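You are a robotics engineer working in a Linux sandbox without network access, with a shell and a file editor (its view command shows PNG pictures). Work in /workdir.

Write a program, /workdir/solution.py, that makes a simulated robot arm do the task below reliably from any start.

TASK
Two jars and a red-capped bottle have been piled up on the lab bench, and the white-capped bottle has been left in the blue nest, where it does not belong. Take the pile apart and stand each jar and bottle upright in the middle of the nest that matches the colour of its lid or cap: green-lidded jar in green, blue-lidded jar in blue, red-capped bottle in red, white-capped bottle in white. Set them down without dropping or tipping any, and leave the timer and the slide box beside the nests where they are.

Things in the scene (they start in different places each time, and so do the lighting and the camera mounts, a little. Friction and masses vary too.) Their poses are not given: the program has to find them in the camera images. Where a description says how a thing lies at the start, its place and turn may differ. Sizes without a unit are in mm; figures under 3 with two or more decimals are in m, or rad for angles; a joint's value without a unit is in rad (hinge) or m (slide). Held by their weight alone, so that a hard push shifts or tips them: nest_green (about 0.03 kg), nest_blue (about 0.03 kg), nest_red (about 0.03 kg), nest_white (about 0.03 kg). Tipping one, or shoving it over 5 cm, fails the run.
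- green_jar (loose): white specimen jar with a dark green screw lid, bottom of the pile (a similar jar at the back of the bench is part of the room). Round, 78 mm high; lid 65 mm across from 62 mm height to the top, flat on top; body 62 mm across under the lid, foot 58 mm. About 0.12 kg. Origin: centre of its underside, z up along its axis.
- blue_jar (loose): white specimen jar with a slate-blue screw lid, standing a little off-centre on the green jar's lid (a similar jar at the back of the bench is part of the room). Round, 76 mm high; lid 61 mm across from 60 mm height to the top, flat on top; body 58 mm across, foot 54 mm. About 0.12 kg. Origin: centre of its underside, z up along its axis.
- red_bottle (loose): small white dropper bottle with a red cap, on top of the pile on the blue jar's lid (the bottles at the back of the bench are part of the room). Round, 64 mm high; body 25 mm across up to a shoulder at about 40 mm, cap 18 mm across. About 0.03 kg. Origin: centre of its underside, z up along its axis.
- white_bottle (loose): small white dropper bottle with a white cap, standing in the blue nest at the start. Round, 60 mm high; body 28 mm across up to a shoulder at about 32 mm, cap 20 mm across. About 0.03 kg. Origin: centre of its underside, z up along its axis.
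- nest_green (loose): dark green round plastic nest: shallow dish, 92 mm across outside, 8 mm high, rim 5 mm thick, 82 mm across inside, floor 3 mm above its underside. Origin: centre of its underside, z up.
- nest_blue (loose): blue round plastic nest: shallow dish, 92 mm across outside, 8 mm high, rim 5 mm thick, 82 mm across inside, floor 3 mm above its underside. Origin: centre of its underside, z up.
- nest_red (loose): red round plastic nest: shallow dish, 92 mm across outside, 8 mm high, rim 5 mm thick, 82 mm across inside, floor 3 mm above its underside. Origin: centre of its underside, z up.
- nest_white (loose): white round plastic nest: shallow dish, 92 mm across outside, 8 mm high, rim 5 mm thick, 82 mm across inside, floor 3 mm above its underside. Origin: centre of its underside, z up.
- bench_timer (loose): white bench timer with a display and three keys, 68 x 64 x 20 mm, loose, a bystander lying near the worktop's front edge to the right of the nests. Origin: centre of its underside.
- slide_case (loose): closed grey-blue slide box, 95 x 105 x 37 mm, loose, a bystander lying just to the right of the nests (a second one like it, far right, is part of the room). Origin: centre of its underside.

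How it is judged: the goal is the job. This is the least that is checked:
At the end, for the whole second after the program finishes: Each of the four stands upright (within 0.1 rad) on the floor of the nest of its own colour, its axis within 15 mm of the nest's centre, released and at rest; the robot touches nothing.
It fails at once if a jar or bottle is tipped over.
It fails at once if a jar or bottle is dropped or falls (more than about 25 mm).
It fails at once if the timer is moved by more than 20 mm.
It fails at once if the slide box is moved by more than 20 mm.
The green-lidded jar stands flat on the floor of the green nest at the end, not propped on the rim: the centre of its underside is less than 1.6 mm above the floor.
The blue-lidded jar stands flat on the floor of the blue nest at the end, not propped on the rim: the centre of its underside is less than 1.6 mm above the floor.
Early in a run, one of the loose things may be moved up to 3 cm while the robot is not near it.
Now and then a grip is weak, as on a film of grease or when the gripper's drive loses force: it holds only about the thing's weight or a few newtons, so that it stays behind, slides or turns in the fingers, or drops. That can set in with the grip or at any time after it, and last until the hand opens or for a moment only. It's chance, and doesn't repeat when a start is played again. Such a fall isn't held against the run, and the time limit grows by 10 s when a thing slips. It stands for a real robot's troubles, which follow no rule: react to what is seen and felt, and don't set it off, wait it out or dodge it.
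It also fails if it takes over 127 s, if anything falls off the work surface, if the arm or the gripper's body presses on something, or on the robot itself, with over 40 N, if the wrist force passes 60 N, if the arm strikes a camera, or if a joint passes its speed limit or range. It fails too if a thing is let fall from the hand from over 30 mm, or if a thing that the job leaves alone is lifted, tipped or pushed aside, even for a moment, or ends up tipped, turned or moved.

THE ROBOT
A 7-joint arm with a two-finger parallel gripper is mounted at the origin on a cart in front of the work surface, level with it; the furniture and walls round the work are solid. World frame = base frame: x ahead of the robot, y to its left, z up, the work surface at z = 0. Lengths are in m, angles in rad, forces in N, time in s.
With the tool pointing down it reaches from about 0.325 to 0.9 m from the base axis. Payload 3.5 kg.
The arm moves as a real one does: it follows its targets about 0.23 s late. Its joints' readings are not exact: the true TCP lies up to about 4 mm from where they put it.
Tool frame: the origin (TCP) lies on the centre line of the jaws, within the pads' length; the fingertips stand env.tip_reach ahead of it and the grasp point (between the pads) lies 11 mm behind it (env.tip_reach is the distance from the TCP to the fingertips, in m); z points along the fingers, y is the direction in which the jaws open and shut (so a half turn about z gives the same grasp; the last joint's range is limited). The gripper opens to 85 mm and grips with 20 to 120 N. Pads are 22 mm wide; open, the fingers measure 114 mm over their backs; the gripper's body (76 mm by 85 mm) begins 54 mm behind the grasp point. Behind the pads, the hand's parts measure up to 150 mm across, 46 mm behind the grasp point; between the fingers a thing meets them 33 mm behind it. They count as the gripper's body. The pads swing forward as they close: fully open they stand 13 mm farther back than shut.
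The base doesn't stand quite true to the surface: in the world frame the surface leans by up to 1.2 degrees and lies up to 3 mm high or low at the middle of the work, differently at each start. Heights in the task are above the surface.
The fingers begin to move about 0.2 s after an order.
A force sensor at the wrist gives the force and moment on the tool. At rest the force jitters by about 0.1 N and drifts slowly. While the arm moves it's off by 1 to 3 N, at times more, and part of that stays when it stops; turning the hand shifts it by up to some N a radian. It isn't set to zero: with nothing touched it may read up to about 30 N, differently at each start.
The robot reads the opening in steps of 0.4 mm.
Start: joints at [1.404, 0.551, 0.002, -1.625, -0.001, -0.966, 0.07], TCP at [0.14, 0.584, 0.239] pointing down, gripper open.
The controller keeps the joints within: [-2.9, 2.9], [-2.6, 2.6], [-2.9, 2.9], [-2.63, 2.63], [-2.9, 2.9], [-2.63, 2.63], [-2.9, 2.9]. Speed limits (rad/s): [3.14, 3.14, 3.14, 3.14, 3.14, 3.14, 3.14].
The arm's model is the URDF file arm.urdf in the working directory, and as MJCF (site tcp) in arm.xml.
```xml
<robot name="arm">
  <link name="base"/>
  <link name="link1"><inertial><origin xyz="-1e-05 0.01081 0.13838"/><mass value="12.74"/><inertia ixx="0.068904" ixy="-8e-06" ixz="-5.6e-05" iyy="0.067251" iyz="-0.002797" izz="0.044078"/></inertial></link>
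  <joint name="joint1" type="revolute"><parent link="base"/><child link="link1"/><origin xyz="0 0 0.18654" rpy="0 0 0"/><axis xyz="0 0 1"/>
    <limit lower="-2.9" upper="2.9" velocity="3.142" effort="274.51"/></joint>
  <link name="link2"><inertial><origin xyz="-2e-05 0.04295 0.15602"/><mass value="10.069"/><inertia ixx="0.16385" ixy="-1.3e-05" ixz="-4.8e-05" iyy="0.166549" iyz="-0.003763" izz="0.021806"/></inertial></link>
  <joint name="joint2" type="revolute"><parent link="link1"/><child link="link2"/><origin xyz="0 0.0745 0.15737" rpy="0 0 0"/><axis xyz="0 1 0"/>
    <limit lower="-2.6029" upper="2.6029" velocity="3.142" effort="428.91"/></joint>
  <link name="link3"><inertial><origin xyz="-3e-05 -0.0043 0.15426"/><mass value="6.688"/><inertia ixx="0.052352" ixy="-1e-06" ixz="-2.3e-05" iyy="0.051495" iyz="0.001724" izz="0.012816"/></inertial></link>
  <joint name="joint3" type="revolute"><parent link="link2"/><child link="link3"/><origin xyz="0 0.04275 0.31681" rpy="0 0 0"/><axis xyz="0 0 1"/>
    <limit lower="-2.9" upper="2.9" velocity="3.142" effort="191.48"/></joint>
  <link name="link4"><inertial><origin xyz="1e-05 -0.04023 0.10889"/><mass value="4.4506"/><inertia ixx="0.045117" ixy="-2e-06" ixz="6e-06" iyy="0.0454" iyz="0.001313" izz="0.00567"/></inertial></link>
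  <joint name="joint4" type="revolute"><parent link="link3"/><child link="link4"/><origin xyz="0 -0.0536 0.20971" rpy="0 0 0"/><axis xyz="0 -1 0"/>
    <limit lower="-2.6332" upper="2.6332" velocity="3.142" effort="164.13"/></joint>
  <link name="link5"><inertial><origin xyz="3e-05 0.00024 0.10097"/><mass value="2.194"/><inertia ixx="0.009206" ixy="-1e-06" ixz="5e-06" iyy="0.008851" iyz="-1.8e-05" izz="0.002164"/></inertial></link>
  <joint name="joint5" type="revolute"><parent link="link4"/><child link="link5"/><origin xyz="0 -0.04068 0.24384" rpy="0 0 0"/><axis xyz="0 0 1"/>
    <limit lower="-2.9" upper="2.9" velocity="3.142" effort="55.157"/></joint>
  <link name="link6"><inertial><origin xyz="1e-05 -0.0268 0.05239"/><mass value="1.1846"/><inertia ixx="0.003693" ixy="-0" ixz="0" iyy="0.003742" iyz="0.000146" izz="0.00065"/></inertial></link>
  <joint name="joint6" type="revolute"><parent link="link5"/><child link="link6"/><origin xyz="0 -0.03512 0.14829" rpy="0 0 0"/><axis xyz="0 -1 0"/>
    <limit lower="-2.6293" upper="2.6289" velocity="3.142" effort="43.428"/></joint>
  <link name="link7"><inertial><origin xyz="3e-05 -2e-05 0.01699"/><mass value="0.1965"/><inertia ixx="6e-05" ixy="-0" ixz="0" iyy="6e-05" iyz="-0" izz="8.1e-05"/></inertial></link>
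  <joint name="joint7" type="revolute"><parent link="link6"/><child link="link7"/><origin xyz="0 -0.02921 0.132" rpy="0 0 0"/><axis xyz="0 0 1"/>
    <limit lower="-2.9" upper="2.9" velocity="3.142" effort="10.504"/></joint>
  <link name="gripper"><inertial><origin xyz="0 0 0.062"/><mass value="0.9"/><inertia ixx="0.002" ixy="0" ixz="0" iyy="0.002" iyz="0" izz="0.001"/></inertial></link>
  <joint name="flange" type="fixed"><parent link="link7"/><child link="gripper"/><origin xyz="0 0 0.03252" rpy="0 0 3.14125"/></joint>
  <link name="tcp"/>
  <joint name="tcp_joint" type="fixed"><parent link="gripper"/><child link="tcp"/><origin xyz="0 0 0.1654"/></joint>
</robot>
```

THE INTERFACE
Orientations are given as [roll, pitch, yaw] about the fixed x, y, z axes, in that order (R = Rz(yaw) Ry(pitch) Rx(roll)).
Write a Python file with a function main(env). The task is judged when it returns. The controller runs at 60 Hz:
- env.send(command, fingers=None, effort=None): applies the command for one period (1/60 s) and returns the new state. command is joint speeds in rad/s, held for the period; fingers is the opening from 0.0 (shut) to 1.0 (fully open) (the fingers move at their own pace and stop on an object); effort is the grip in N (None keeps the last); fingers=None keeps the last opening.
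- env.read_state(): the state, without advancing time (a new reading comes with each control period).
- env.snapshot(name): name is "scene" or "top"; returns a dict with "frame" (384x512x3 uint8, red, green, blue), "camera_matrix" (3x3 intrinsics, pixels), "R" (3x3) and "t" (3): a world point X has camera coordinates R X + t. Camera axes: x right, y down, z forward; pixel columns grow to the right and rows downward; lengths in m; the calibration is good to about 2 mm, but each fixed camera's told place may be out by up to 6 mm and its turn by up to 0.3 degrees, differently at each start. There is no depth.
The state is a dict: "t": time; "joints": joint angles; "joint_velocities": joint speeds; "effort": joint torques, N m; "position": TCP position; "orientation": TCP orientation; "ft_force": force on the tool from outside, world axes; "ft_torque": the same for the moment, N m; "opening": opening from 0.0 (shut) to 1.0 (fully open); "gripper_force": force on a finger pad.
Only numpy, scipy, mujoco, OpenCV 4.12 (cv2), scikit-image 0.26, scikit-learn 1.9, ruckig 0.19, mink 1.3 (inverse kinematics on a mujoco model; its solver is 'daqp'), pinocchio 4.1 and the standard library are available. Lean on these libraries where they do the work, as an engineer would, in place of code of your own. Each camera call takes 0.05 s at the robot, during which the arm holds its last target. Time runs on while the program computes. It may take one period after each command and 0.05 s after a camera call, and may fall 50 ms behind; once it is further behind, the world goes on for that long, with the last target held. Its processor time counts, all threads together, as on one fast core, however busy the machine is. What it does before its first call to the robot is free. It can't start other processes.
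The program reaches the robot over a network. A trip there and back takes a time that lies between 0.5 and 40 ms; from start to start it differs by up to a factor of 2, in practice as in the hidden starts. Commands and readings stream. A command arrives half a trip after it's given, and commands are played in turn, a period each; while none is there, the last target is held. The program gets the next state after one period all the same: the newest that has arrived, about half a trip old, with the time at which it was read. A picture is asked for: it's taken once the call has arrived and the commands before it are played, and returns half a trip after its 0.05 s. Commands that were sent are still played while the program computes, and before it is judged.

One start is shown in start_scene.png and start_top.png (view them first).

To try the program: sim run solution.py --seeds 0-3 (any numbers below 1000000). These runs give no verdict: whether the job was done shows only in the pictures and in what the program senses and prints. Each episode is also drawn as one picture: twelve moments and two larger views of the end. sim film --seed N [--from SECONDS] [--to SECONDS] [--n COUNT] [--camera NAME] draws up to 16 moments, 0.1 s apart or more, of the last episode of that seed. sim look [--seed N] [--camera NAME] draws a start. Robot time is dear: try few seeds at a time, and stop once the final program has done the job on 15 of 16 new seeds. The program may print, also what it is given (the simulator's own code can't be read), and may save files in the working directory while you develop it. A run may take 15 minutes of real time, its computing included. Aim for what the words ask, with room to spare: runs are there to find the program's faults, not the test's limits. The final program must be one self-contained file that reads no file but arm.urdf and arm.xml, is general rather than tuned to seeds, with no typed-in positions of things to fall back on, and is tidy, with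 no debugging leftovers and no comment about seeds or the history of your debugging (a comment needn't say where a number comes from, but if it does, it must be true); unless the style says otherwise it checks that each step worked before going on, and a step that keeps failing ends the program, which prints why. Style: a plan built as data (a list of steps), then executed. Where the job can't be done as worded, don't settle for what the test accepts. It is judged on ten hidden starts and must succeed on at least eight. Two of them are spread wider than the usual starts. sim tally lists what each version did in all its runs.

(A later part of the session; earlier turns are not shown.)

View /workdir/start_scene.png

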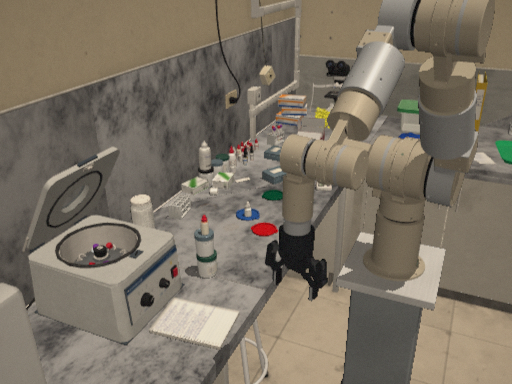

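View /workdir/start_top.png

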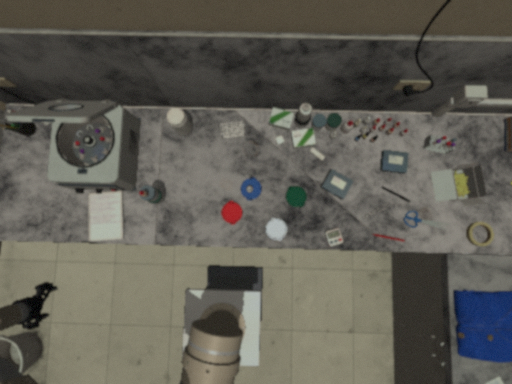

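```bash
cd /workdir; cat > dev/c_vision.py <<'E'

# ------------------------------------------------------------------- shapes

@dataclass(frozen=True)
class Shape:
    """A round thing: its parts are (bottom, top, bottom radius, top radius, colour)."""
    parts: tuple
    grip_height: float = 0.0    # of the TCP above the underside
    grip_width: float = 0.0

    @property
    def height(self):
        return self.parts[-1][1]

    @property
    def radius(self):
        return max(max(part[2:4]) for part in self.parts)


NEST_FLOOR = 0.003
NESTS = {f"{colour} nest": Shape(((0.0, 0.008, 0.046, 0.046, colour),))
         for colour in ("green", "blue", "red", "white")}
THINGS = {
    "green jar": Shape(((0.0, 0.062, 0.029, 0.031, "white"),
                        (0.062, 0.078, 0.0325, 0.0325, "dark green")), 0.052, 0.065),
    "blue jar": Shape(((0.0, 0.060, 0.027, 0.029, "white"),
                       (0.060, 0.076, 0.0305, 0.0305, "slate")), 0.050, 0.061),
    "red bottle": Shape(((0.0, 0.041, 0.0125, 0.0125, "white"),
                         (0.045, 0.064, 0.0095, 0.005, "red")), 0.027, 0.025),
    "white bottle": Shape(((0.0, 0.033, 0.014, 0.014, "white"),
                           (0.037, 0.060, 0.0105, 0.005, "white")), 0.023, 0.028),
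}
SHAPES = {**NESTS, **THINGS}
PILE = ("green jar", "blue jar", "red bottle")

# Rough look of each colour in light that makes the bench grey.
COLOURS = {"red": (170, 45, 50), "green": (30, 90, 62), "dark green": (45, 75, 62),
           "blue": (48, 82, 150), "slate": (82, 100, 110)}

# The part of the bench that is searched: x and y limits.
AREA = np.array([[0.32, 0.78], [-0.40, 0.46]])


@dataclass(frozen=True)
class Placed:
    """A shape at a pose: the centre of its underside and the direction of its axis."""
    shape: Shape
    base: np.ndarray
    axis: np.ndarray
    score: float = 0.0

    @property
    def centre(self):
        return self.base + self.axis * self.shape.height / 2

    @property
    def upright(self):
        return self.axis[2] > 0.9

    def cylinders(self):
        return [(self.base + self.axis * z0, self.axis, z1 - z0, (r0 + r1) / 2)
                for z0, z1, r0, r1, _ in self.shape.parts]


def apart(a, b):
    """Horizontal distance between points."""
    return np.linalg.norm((a - b)[..., :2], axis=-1)


def grid(*half_widths, step):
    """Offsets on a regular grid about zero."""
    axes = [np.arange(-round(h / step), round(h / step) + 1) * step for h in half_widths]
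    return np.stack(np.meshgrid(*axes, indexing="ij"), -1).reshape(-1, len(axes))


def hidden(points, eye, cylinders):
    """Which points have one of the (base, axis, length, radius) cylinders before them."""
    if not cylinders:
        return np.zeros(len(points), bool)
    base, axis, length, radius = (np.array(column) for column in zip(*cylinders))
    ray, start = unit(eye - points)[:, None], points[:, None] - base
    start_along, ray_along = (start * axis).sum(-1), (ray * axis).sum(-1) + 1e-9
    start, ray = start - start_along[..., None] * axis, ray - ray_along[..., None] * axis
    a, b = (ray ** 2).sum(-1) + 1e-12, (ray * start).sum(-1)
    root = np.sqrt(np.maximum(b ** 2 - a * ((start ** 2).sum(-1) - radius ** 2), 0))
    ends = -start_along / ray_along, (length - start_along) / ray_along
    enter = np.maximum((-b - root) / a, np.minimum(*ends))
    leave = np.minimum((-b + root) / a, np.maximum(*ends))
    return (leave > np.maximum(enter, 0.003) + 0.001).any(axis=1)


# ------------------------------------------------------------------- vision

@dataclass(frozen=True)
class Camera:
    matrix: np.ndarray
    rotation: np.ndarray
    eye: np.ndarray

    def project(self, points):
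        image = (points - self.eye) @ (self.matrix @ self.rotation).T
        return image[..., :2] / image[..., 2:]

    def corrected(self, shift, turn):
        return Camera(self.matrix, Rotation.from_rotvec(turn).as_matrix() @ self.rotation, self.eye + shift)


def sample(image, pixels):
    """Bilinear samples of an image at an (n, m, 2) array of pixels."""
    return cv2.remap(image, pixels.astype(np.float32), None, cv2.INTER_LINEAR,
                     borderMode=cv2.BORDER_REPLICATE)


def bench_grid(step):
    """Points that cover the searched area at z = 0, as an (n, m, 3) array."""
    x, y = np.meshgrid(*(np.arange(low, high, step) for low, high in AREA), indexing="ij")
    return np.dstack([x, y, np.zeros_like(x)])


class View:
    """A picture, scaled so that the bench is grey and of brightness 1."""

    def __init__(self, camera, frame):
        self.camera = camera
        self.gain = 1 / np.median(sample(frame, camera.project(bench_grid(0.02))), axis=(0, 1))
        self.image = frame * self.gain
        self.tint = self.tint_of(self.image, 0.1)
        self.likeness = {}

    @staticmethod
    def tint_of(rgb, floor):
        red, green, blue = rgb[..., 0], rgb[..., 1], rgb[..., 2]
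        brightness = (red + green + blue) / 3 + floor
        return (red - green) / brightness, (red + green - 2 * blue) / (3 ** 0.5 * brightness)

    def like(self, colour):
        """For each pixel, how much it has of the colour's tint, from 0 to 1."""
        if colour not in self.likeness:
            a, b = map(float, self.tint_of(np.array(COLOURS[colour], float), 12.0))
            along = (self.tint[0] * a + self.tint[1] * b) / (a * a + b * b)
            across = np.abs(self.tint[0] * b - self.tint[1] * a) / (a * a + b * b)
            excess = np.maximum(along - 1.8, 0) if colour == "slate" else 0
            self.likeness[colour] = np.clip(along - np.maximum(2 * across - 0.3, 0) - 3 * excess, 0, 1)
        return self.likeness[colour]


class Outline:
    """The visible outline of each part of a thing in one view, to be slid over the picture."""
    SIDE = 0.9  # pixels to either side of the outline at which the picture is compared
    ANGLES = np.linspace(0, 2 * np.pi, 24, endpoint=False)

    def __init__(self, view, thing, blockers):
        self.view, self.thing, self.pieces = view, thing, []
        camera, own = view.camera, thing.cylinders()
        across = unit(np.cross(thing.axis, [0.6, 0.3, -0.74]))
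        ring = np.outer(np.cos(self.ANGLES), across) + np.outer(np.sin(self.ANGLES), np.cross(thing.axis, across))
        whole = seen = 0
        for index, (z0, z1, r0, r1, colour) in enumerate(thing.shape.parts):
            rims = thing.base + np.vstack([ring * r0 + thing.axis * z0, ring * r1 + thing.axis * z1])
            hull = cv2.convexHull(camera.project(rims).astype(np.float32), returnPoints=False)[:, 0]
            loop = rims[np.append(hull, hull[0])]
            run = np.append(0, np.cumsum(np.linalg.norm(np.diff(camera.project(loop), axis=0), axis=1)))
            stations = np.linspace(0, run[-1], max(12, round(run[-1] / 1.4)), endpoint=False)
            points = np.column_stack([np.interp(stations, run, loop[:, k]) for k in range(3)])
            pixels = camera.project(points)
            outward = unit(np.roll(pixels, -1, 0) - np.roll(pixels, 1, 0))[:, ::-1] * [1, -1]
            weight = run[-1] / len(points) * (0.5 if colour == "white" and thing.shape in JARS else 1.0)
            exposed = ~hidden(points, camera.eye, own[:index] + own[index + 1:])
            visible = exposed & ~hidden(points, camera.eye, blockers)
            whole, seen = whole + weight * exposed.sum(), seen + weight * visible.sum()
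            if visible.any():
                self.pieces.append((colour, weight, pixels[visible], outward[visible]))
        self.length, self.share = seen, seen / whole

    def match(self, shifts):
        """Length of outline, in pixels, that the picture bears out at each pixel shift."""
        total = np.zeros(len(shifts))
        for colour, weight, pixels, outward in self.pieces:
            at = (shifts[:, None] + pixels).astype(np.float32)
            side = (self.SIDE * outward).astype(np.float32)
            inside, outside = at - side, at + side
            step = sample(self.view.image, inside) - sample(self.view.image, outside)
            contrast = np.sqrt(np.einsum("ijk,ijk->ij", step, step))
            support = contrast / (contrast + 0.35)
            if colour != "white":
                like = self.view.like(colour)
                within = sample(like, inside)
                support = 0.6 * support * np.minimum(3 * within, 1) + 0.6 * (within - sample(like, outside))
            total += weight * support.sum(axis=1)
        return total

    def match_moves(self, moves):
        project = self.view.camera.project
        return self.match(project(self.thing.centre + moves) - project(self.thing.centre))

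    def best_pixel(self):
        """Where this view alone puts the thing's centre."""
        shifts = grid(1.6, 1.6, step=0.1)
        return self.view.camera.project(self.thing.centre) + shifts[self.match(shifts).argmax()]


JARS = (THINGS["green jar"], THINGS["blue jar"])


def fit(views, thing, blockers, reach, rise=0.0):
    """Slide a thing, by up to `reach` sideways and `rise` vertically, to match the views."""
    for window, step in (((reach, reach, rise), 0.003), ((0.003, 0.003, min(rise, 0.002)), 0.0007)):
        moves = grid(*window, step=step)
        outlines = [Outline(view, thing, blockers) for view in views]
        match = sum(outline.match_moves(moves) for outline in outlines)
        score = match.max() / max(sum(outline.length for outline in outlines), 25.0)
        thing = replace(thing, base=thing.base + moves[match.argmax()], score=score)
    return thing


def blobs(view, image, height, radius, count):
    """Points at this height round which the image best shows a bright disc of this radius."""
    step = 0.004
    points = bench_grid(step) + UP * height
    plan = sample(image, view.camera.project(points))
    size = int((radius + 0.016) / step)
    x, y = np.mgrid[-size:size + 1, -size:size + 1] * step
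    distance, sector = np.hypot(x, y), np.floor(np.arctan2(y, x + 1e-6) * 4 / np.pi) % 8
    core = (distance <= radius - 0.003) & (distance >= radius - 0.020)
    surround = (distance > radius + 0.003) & (distance <= radius + 0.016)
    contrasts = []
    for k in range(8):
        inner, outer = core & ((sector == k) | (distance < step)), surround & (sector == k)
        contrasts.append(cv2.filter2D(plan, -1, inner / inner.sum() - outer / outer.sum()))
    response = np.sort(contrasts, axis=0)[1:5].mean(axis=0)
    peaks = response == cv2.dilate(response, np.ones((11, 11)))
    return points[peaks][np.argsort(-response[peaks])[:count]]


def find_fingertips(view, frame, position, rotation):
    """Sighting of the shut fingers, whose backs face the camera, in a picture.

    Each is a dark strip on a grey pad. That is laid over `view`, which shows the same
    scene without the hand. Returns the strip's end as a point and a pixel, and the
    share of the change between the pictures that this explains.
    """
    camera = view.camera
    facing = np.sign((camera.eye - position) @ rotation[:, 1])
    end = position + rotation @ [0, facing * 0.007, 0.007]
    across, along = (grid(0.019, 0.016, step=0.0016) - [0, 0.004]).T
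    pixels = camera.project(end + np.outer(across, rotation[:, 0]) + np.outer(along, rotation[:, 2]))
    blur = 1.1 * np.linalg.norm(camera.eye - end) / camera.matrix[0, 0] * (1.0 if camera.eye[2] > 1.2 else 0.7)

    def strip(half_width, length):
        return ((1 + np.tanh((half_width - np.abs(across)) / blur)) * (1 + np.tanh((length - along) / blur)) / 4)[:, None]

    pad, back = strip(0.011, 0.001), strip(0.0075, 0.0)
    image, best = frame * view.gain, np.zeros(2)
    for shifts in (grid(6, 6, step=0.6), grid(0.7, 0.7, step=0.1)):
        at = (best + shifts)[:, None] + pixels
        seen, behind = sample(image, at), sample(view.image, at)
        terms = np.stack(np.broadcast_arrays(behind * (1 - pad), pad - back, back), -1).reshape(len(at), -1, 3)
        wanted, flipped = seen.reshape(len(at), -1, 1), terms.transpose(0, 2, 1)
        levels = np.linalg.solve(flipped @ terms, flipped @ wanted)
        levels = np.clip(levels, [[0.5], [0.3], [0.05]], [[1.1], [1.6], [0.55]])
        left = ((wanted - terms @ levels) ** 2).sum(axis=(1, 2))
        change = ((seen - behind * levels[:, :1]) ** 2).sum(axis=(1, 2))
        explained = 1 - left / change
        best = best + shifts[explained.argmax()]
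    return end, camera.project(end) + best, explained.max()


def adjust(cameras, marks, heights, sightings):
    """Correct the cameras and find the bench's plane by least squares.

    marks: (camera name, point, pixel) of the fingertips.
    heights: for each thing's name, its centre and that centre's height above the bench.
    sightings: (camera name, thing's name, pixel).
    """
    names = list(heights)
    spread = np.array(([0.0035] * 3 + [0.003] * 3) * len(cameras) + [0.012, 0.012, 0.004])

    def unpack(x):
        rows = x[:len(spread) - 3].reshape(-1, 2, 3)
        return {n: c.corrected(*row) for (n, c), row in zip(cameras.items(), rows)}, Bench(x[len(spread) - 3:len(spread)])

    def errors(x):
        corrected, bench = unpack(x)
        centres = {n: bench.above(xy, heights[n][1]) for n, xy in zip(names, x[len(spread):].reshape(-1, 2))}
        seen = marks + [(camera, centres[name], pixel) for camera, name, pixel in sightings]
        misses = np.concatenate([corrected[camera].project(point) - pixel for camera, point, pixel in seen]) / 0.3
        return np.concatenate([misses / (1 + (misses / 2) ** 2) ** 0.25, x[:len(spread)] / spread])

    start = np.concatenate([np.zeros(len(spread))] + [heights[n][0][:2] for n in names])
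    return unpack(least_squares(errors, start, x_scale=0.003, ftol=1e-3).x)


@dataclass(frozen=True)
class Bench:
    """The work surface: its slopes in x and y, and its height in the middle of the area."""
    plane: np.ndarray

    def above(self, point, height=0.0):
        xy = np.asarray(point)[:2]
        return np.array([*xy, self.plane[:2] @ (xy - AREA.mean(axis=1)) + self.plane[2] + height])

    def height_of(self, point):
        return point[2] - self.above(point)[2]

    @property
    def normal(self):
        return unit(np.array([*-self.plane[:2], 1.0]))

E
cat > dev/d_scene.py <<'E'

class Scene:
    """What is known of the cameras, the bench and the things on it."""

    def __init__(self, cameras):
        self.cameras = cameras
        self.bench = Bench(np.zeros(3))
        self.things = {}

    def blockers(self, *but):
        """Cylinders of the jars and bottles, a little enlarged, that may hide something."""
        return [(base, axis, length, radius + 0.002)
                for name, thing in self.things.items() if name in THINGS and name not in but
                for base, axis, length, radius in thing.cylinders()]

    def standing(self, name, point, height):
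        return Placed(SHAPES[name], self.bench.above(point, height), self.bench.normal)

    def survey(self, frames, finger_shots):
        """Find everything for the first time, and calibrate on it and on the fingertips."""
        told = self.cameras
        views = {name: View(told[name], frames[name]) for name in told}
        marks = []
        for name, frame, position, rotation in finger_shots:
            point, pixel, explained = find_fingertips(views[name], frame, position, rotation)
            if explained > 0.6:
                marks.append((name, point, pixel))
        for name in told:
            if not any(mark[0] == name for mark in marks):
                raise StepFailed(f"the {name} camera did not find the fingertips")
        self.cameras, self.bench = adjust(told, marks, {}, [])
        for name, view in views.items():
            view.camera = self.cameras[name]
        heights = self.detect(views)

        sightings, centres = [], {}
        for name, thing in self.things.items():
            outlines = {camera: Outline(view, thing, self.blockers(name)) for camera, view in views.items()}
            if name != "white bottle" and all(outline.share > 0.6 for outline in outlines.values()):
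                sightings += [(camera, name, outline.best_pixel()) for camera, outline in outlines.items()]
                centres[name] = thing.centre, heights[name] + thing.shape.height / 2
        self.cameras, self.bench = adjust(told, marks, centres, sightings)
        for name, thing in self.things.items():
            self.things[name] = self.standing(name, thing.base, heights[name])

    def detect(self, views):
        """Search the area for the pile, the nests and the white bottle. Returns their heights."""
        top, both, self.things = views["top"], list(views.values()), {}
        heights = dict(zip(PILE, np.cumsum([0.0] + [THINGS[name].height for name in PILE])))
        piles = []
        for point in blobs(top, top.like("red"), heights["red bottle"] + 0.052, 0.010, 3):
            pile, blockers = {}, []
            for name in reversed(PILE):
                reach, rise = (0.021, 0.003) if pile else (0.009, 0.012)
                guess = Placed(THINGS[name], point - UP * THINGS[name].height, UP) if pile \
                    else self.standing(name, point, heights[name])
                pile[name] = fit(both, guess, blockers, reach, rise)
                point, blockers = pile[name].base, blockers + pile[name].cylinders()
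            piles.append(pile)
        self.things.update(max(piles, key=lambda pile: sum(thing.score for thing in pile.values())))

        for name, shape in NESTS.items():
            colour, heights[name] = shape.parts[0][4], 0.0
            image = top.image.min(axis=2) if colour == "white" else top.like(colour)
            point = blobs(top, image, 0.006, shape.radius, 1)[0]
            self.things[name] = fit(both, self.standing(name, point, 0.0), self.blockers(), 0.009, 0.012)

        heights["white bottle"] = NEST_FLOOR
        guess = Placed(THINGS["white bottle"], self.things["blue nest"].base + UP * NEST_FLOOR, UP)
        self.things["white bottle"] = fit(both, guess, self.blockers(), 0.030)
        return heights

E
cat > dev/vt.py <<'E'
import pickle,glob,time,sys
exec(''.join(open('dev/'+f).read() for f in('a_head.py','c_vision.py','d_scene.py')))
np.set_printoptions(precision=2,suppress=True,linewidth=200)
def tile(sc,views,name,Z=7,H=17):
    r=[]
    for c,v in views.items():
        t=sc.things[name]; i=np.round(v.camera.project(t.centre)).astype(int)
        im=cv2.resize(np.clip(v.image[i[1]-H:i[1]+H,i[0]-H:i[0]+H]*140,0,255).astype(np.uint8),None,fx=Z,fy=Z,interpolation=cv2.INTER_CUBIC)
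        for col,w,px,o in Outline(v,t,sc.blockers(name)).pieces:
            for p in px: cv2.circle(im,tuple(((p-i+H+.5)*Z).astype(int).tolist()),1,(255,255,0),-1)
        r.append(im)
    return np.vstack(r)
if __name__=='__main__':
  rows=[]
  for f in sorted(glob.glob('data/k_*')):
    D=pickle.load(open(f,'rb')); m=lambda S:np.mean([s['frame'] for s in S],0,dtype=np.float32)
    cams={n:Camera(S[0]['camera_matrix'],S[0]['R'],-S[0]['R'].T@S[0]['t']) for n,S in D['park'].items()}
    fr={n:m(S) for n,S in D['park'].items()}; shots=[(n,m(S),*P) for n,P,S in D['cal']]
    sc=Scene(cams); t=time.process_time(); sc.survey(fr,shots); print(f,time.process_time()-t,sc.bench.plane*1000)
    V={n:View(sc.cameras[n],fr[n]) for n in fr}
    s=''
    for n,fm,p,R in shots:
        e,px,ex=find_fingertips(V[n],fm,p,R); s+=f' {px-V[n].camera.project(e)}{ex:.2f}'
    print('  marks',s)
    for n in sc.things:
        sc.things[n]=t=fit(list(V.values()),sc.things[n],sc.blockers(n),.006)
        O=[Outline(v,t,sc.blockers(n)) for v in V.values()]
        print('  ',n.ljust(13),t.base*1000,round(t.score,2),*[f'{o.best_pixel()-o.view.camera.project(t.centre)} {o.share:.1f} {o.match(np.zeros((1,2)))[0]/(o.length+1e-9):.2f}|' for o in O])
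    rows.append(np.hstack([tile(sc,V,n) for n in sc.things]))
  cv2.imwrite('t.png',np.vstack(rows[:4])[...,::-1]); cv2.imwrite('s.png',np.vstack(rows[4:8])[...,::-1])
E
OMP_NUM_THREADS=1 python3 dev/vt.py
```

View /workdir/t.png

```text
data/k_0.393.pkl 2.235802479 [13.43  4.73 -3.39]
  marks  [-0.2  0. ]0.99 [-0.2 -0.1]0.99 [ 0.1 -0.2]1.00 [0. 0.]0.99 [0.1 0.2]0.98 [0.  0.1]0.96
   red bottle    [396.7  211.7  149.41] 0.57 [-0.1  0.4] 1.0 0.62| [ 0.3 -0.4] 1.0 0.49|
   blue jar      [395.1 218.6  73.4] 0.52 [ 0.1 -0.1] 0.9 0.63| [-0.2  0.1] 1.0 0.39|
   green jar     [394.4  213.3   -4.62] 0.56 [ 0.1 -0.1] 0.7 0.66| [-0.2 -0.1] 0.7 0.41|
   green nest    [ 688.   -127.3    -2.28] 0.66 [0.1 0. ] 1.0 0.83| [-0.2 -0.2] 1.0 0.51|
   blue nest     [ 445.6  -260.5    -6.17] 0.61 [-0.1  0.1] 0.9 0.78| [ 0.2 -0.1] 1.0 0.49|
   red nest      [ 602.1  -359.7    -4.54] 0.75 [0.1 0.1] 1.0 0.87| [-0.1  0. ] 1.0 0.66|
   white nest    [460.7   14.4   -4.64] 0.64 [-0.5 -0.6] 0.4 0.58| [-0.5  0. ] 1.0 0.66|
   white bottle  [ 446.3  -260.5    -3.17] 0.54 [0. 0.] 1.0 0.59| [ 0.2 -0.1] 1.0 0.47|
data/k_0.398.pkl 2.276667862 [-2.55 11.8   0.15]
  marks  [-0.1  0.1]0.99 [-0.3 -0.2]0.99 [0. 0.]0.99 [ 0.3 -0.2]0.98 [0.1 0.1]0.98 [-0.2  0.3]0.96
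   red bottle    [680.   115.8  154.81] 0.55 [0.1 0.6] 1.0 0.56| [ 0.1 -0.1] 1.0 0.53|
   blue jar      [671.   118.3   78.86] 0.52 [ 0.  -0.1] 0.9 0.59| [-0.2 -0.1] 0.9 0.42|
   green jar     [664.3  120.2    0.92] 0.65 [ 0.  -0.4] 0.7 0.70| [-0.1  0. ] 0.6 0.58|
   green nest    [ 578.6  -299.1    -3.83] 0.65 [0.1 0.2] 1.0 0.82| [ 0.2 -0.1] 1.0 0.51|
   blue nest     [586.4   15.3   -0.11] 0.67 [-0.1  0. ] 0.9 0.80| [0. 0.] 1.0 0.57|
   red nest      [460.   -96.2   -1.13] 0.75 [-0.1  0.1] 1.0 0.91| [0.3 0. ] 1.0 0.61|
   white nest    [ 437.   -262.5    -2.99] 0.62 [ 0.1 -0.2] 1.0 0.64| [-0.3 -0.2] 1.0 0.60|
   white bottle  [580.4   21.3    2.97] 0.53 [0.  0.1] 1.0 0.58| [ 0.  -0.1] 1.0 0.46|
data/k_0.402.pkl 2.171271679 [-2.84 19.38 -0.89]
  marks  [-0.4  0. ]0.95 [-0.2  0.2]0.99 [ 0.2 -0.3]0.98 [0.2 0. ]0.87 [0. 0.]0.98 [0.  0.3]0.98
   red bottle    [571.6  291.3  158.07] 0.59 [0.1 0.4] 1.0 0.65| [-0.1 -0.3] 1.0 0.51|
   blue jar      [572.3  301.9   82.29] 0.55 [ 0.2 -0.1] 0.9 0.67| [ 0.  -0.2] 1.0 0.41|
   green jar     [570.7  300.3    4.28] 0.55 [ 0.  -0.2] 0.7 0.66| [-0.7 -0.2] 0.7 0.39|
   green nest    [641.7   57.6   -0.61] 0.72 [0. 0.] 0.9 0.85| [0. 0.] 1.0 0.62|
   blue nest     [ 512.   -236.     -5.95] 0.66 [0.2 0.1] 0.9 0.77| [0.2 0. ] 1.0 0.58|
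   red nest      [ 616.   -112.     -3.84] 0.82 [-0.1  0. ] 1.0 0.92| [0.1 0.1] 1.0 0.73|
   white nest    [481.4  -77.7   -2.76] 0.65 [ 0.1 -0.3] 1.0 0.67| [-0.1  0.2] 1.0 0.63|
   white bottle  [ 512.   -225.6    -2.74] 0.66 [0.1 0.1] 1.0 0.70| [ 0.  -0.5] 1.0 0.62|
data/k_0.409.pkl 2.0920584690000013 [11.86 15.37  1.15]
  marks  [-0.2  0. ]1.00 [-0.3  0.2]1.00 [ 0.  -0.5]1.00 [0.2 0.2]0.98 [0.1 0.1]0.98 [-0.1  0.3]0.96
   red bottle    [497.7  168.9  156.64] 0.53 [0.  0.2] 1.0 0.53| [-0.1 -0.2] 1.0 0.52|
   blue jar      [500.7  166.4   80.64] 0.48 [ 0.1 -0.1] 0.9 0.55| [-0.4 -0.2] 1.0 0.40|
   green jar     [498.6  173.8    2.71] 0.48 [ 0.  -0.7] 0.8 0.50| [0.  0.1] 0.4 0.45|
   green nest    [ 515.3 -348.9   -5.1] 0.57 [0.1 0.2] 1.0 0.64| [0.3 0. ] 1.0 0.52|
   blue nest     [601.7  -88.7   -0.07] 0.61 [-0.3  0.2] 0.4 0.77| [0.2 0.1] 1.0 0.55|
   red nest      [487.3  -19.5   -0.37] 0.76 [0.1 0.2] 1.0 0.86| [ 0.1 -0.1] 1.0 0.66|
   white nest    [ 667.8  -290.8    -2.38] 0.6 [ 0.2 -0.2] 1.0 0.59| [-0.3  0. ] 1.0 0.61|
   white bottle  [608.4  -82.7    3.07] 0.46 [0.  0.2] 0.6 0.47| [ 0.6 -0.5] 1.0 0.46|
data/k_0.422.pkl 1.8817934970000003 [-8.26 13.    0.22]
  marks  [-0.2 -0.1]0.98 [-0.2  0. ]0.99 [ 0.1 -0.1]0.99 [ 0.1 -0.2]0.98 [0.2 0.2]0.92 [-0.1  0.6]0.96
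   red bottle    [638.6   72.   154.01] 0.5 [0.2 0.1] 1.0 0.54| [-0.1 -0.1] 1.0 0.45|
   blue jar      [639.3   77.8   78.09] 0.45 [0.1 0. ] 0.9 0.48| [-0.5 -0.2] 1.0 0.41|
   green jar     [635.6   88.2    0.25] 0.46 [-0.2  0.1] 0.8 0.46| [0. 0.] 0.5 0.45|
   green nest    [714.4   20.    -1.25] 0.6 [ 0.1 -0.1] 0.5 0.65| [-0.1  0. ] 1.0 0.58|
   blue nest     [ 567.3  -138.6    -2.13] 0.62 [-0.1  0.2] 0.9 0.70| [0.  0.1] 1.0 0.56|
   red nest      [ 565.7  -304.7    -4.27] 0.74 [0.2 0.2] 1.0 0.79| [ 0.1 -0.1] 1.0 0.69|
   white nest    [ 413.7 -196.7   -1.6] 0.69 [ 0.  -0.1] 1.0 0.70| [0.  0.1] 1.0 0.68|
   white bottle  [ 561.3  -137.2     0.95] 0.54 [0.2 0.5] 1.0 0.53| [ 0.2 -0.2] 1.0 0.55|
data/k_0.426.pkl 1.9863873660000024 [-9.58  6.19  0.75]
  marks  [-0.3 -0.2]0.99 [-0.2 -0.1]0.99 [0.1 0.2]0.99 [0.  0.1]0.99 [0.1 0. ]0.98 [0.  0.2]0.97
   red bottle    [566.6  101.4  155.03] 0.49 [0.1 0. ] 1.0 0.51| [ 0.1 -0.1] 1.0 0.46|
   blue jar      [571.2  102.8   78.99] 0.47 [0.  0.1] 0.9 0.52| [0. 0.] 1.0 0.42|
   green jar     [564.5   96.8    1.02] 0.53 [ 0.1 -0.2] 0.7 0.58| [ 0.  -0.1] 0.6 0.44|
   green nest    [ 426.4  -291.3    -0.05] 0.51 [0.1 0. ] 1.0 0.64| [0. 0.] 1.0 0.40|
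   blue nest     [644.7  -80.7   -0.84] 0.53 [-0.2  0.2] 0.3 0.75| [0.  0.1] 1.0 0.47|
   red nest      [ 638.6  -305.9    -2.18] 0.7 [0.  0.2] 1.0 0.85| [ 0.2 -0.2] 1.0 0.58|
   white nest    [ 545.4  -179.3    -0.49] 0.53 [-0.1 -0.1] 1.0 0.59| [-0.2  0.1] 1.0 0.47|
   white bottle  [645.4 -88.1   2.1] 0.47 [-0.1  0. ] 0.3 0.53| [-0.1  0. ] 1.0 0.45|
data/k_0.440.pkl 1.856779423999999 [-11.83  -5.89  -1.08]
  marks  [-0.1 -0.1]0.98 [-0.1 -0.1]0.99 [0.1 0.1]1.00 [ 0.2 -0.2]0.99 [0.  0.1]0.98 [-0.2  0.4]0.97
   red bottle    [600.    48.   152.22] 0.51 [0.  0.6] 1.0 0.51| [ 0.3 -0.1] 1.0 0.52|
   blue jar      [600.7   45.    76.23] 0.51 [0. 0.] 0.9 0.54| [0.  0.1] 1.0 0.47|
   green jar     [605.3   50.8   -1.86] 0.52 [0. 0.] 0.8 0.54| [-0.3 -0.3] 0.2 0.43|
   green nest    [405.7 -51.7   1.1] 0.59 [0. 0.] 1.0 0.63| [-0.3 -0.1] 1.0 0.56|
   blue nest     [ 548.7 -355.7    1.2] 0.6 [-0.1  0.1] 0.9 0.69| [0. 0.] 1.0 0.54|
   red nest      [ 614.6  -246.3    -0.22] 0.75 [0.  0.2] 1.0 0.83| [ 0.1 -0.2] 1.0 0.67|
   white nest    [ 612.3  -116.     -0.96] 0.51 [ 0.3 -0.3] 0.8 0.57| [-0.6  0.2] 1.0 0.47|
   white bottle  [ 545.7  -355.      4.24] 0.54 [0.  0.4] 1.0 0.60| [0.2 0.2] 1.0 0.47|
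data/k_0.445.pkl 2.0102678989999987 [-3.54 -3.06 -3.38]
  marks  [-0.2 -0.1]0.99 [-0.4 -0.1]0.99 [0.  0.2]0.99 [0.2 0.1]0.98 [0.1 0. ]0.98 [-0.1  0.4]0.97
   red bottle    [597.   147.   150.09] 0.52 [-0.1  0.2] 1.0 0.56| [ 0.1 -0.6] 1.0 0.47|
   blue jar      [591.   144.7   74.13] 0.51 [0.2 0. ] 0.9 0.60| [-0.3 -0.2] 1.0 0.40|
   green jar     [591.7  146.3   -3.88] 0.55 [-0.1 -0.4] 0.8 0.67| [-0.2  0.3] 0.6 0.36|
   green nest    [ 399.3  -129.6    -2.36] 0.73 [ 0.  -0.1] 1.0 0.86| [-0.2  0.1] 1.0 0.60|
   blue nest     [ 496.7  -239.8    -2.36] 0.68 [-0.1  0.2] 0.9 0.82| [0.3 0. ] 1.0 0.57|
   red nest      [700.    39.    -3.94] 0.78 [0.1 0.3] 0.6 0.88| [ 0.2 -0.3] 1.0 0.73|
   white nest    [ 623.1  -302.1    -2.62] 0.67 [ 0.1 -0.2] 1.0 0.67| [-0.1  0. ] 1.0 0.68|
   white bottle  [ 507.1 -238.2    0.6] 0.54 [ 0.  -0.1] 1.0 0.54| [0.1 0.7] 1.0 0.54|
```

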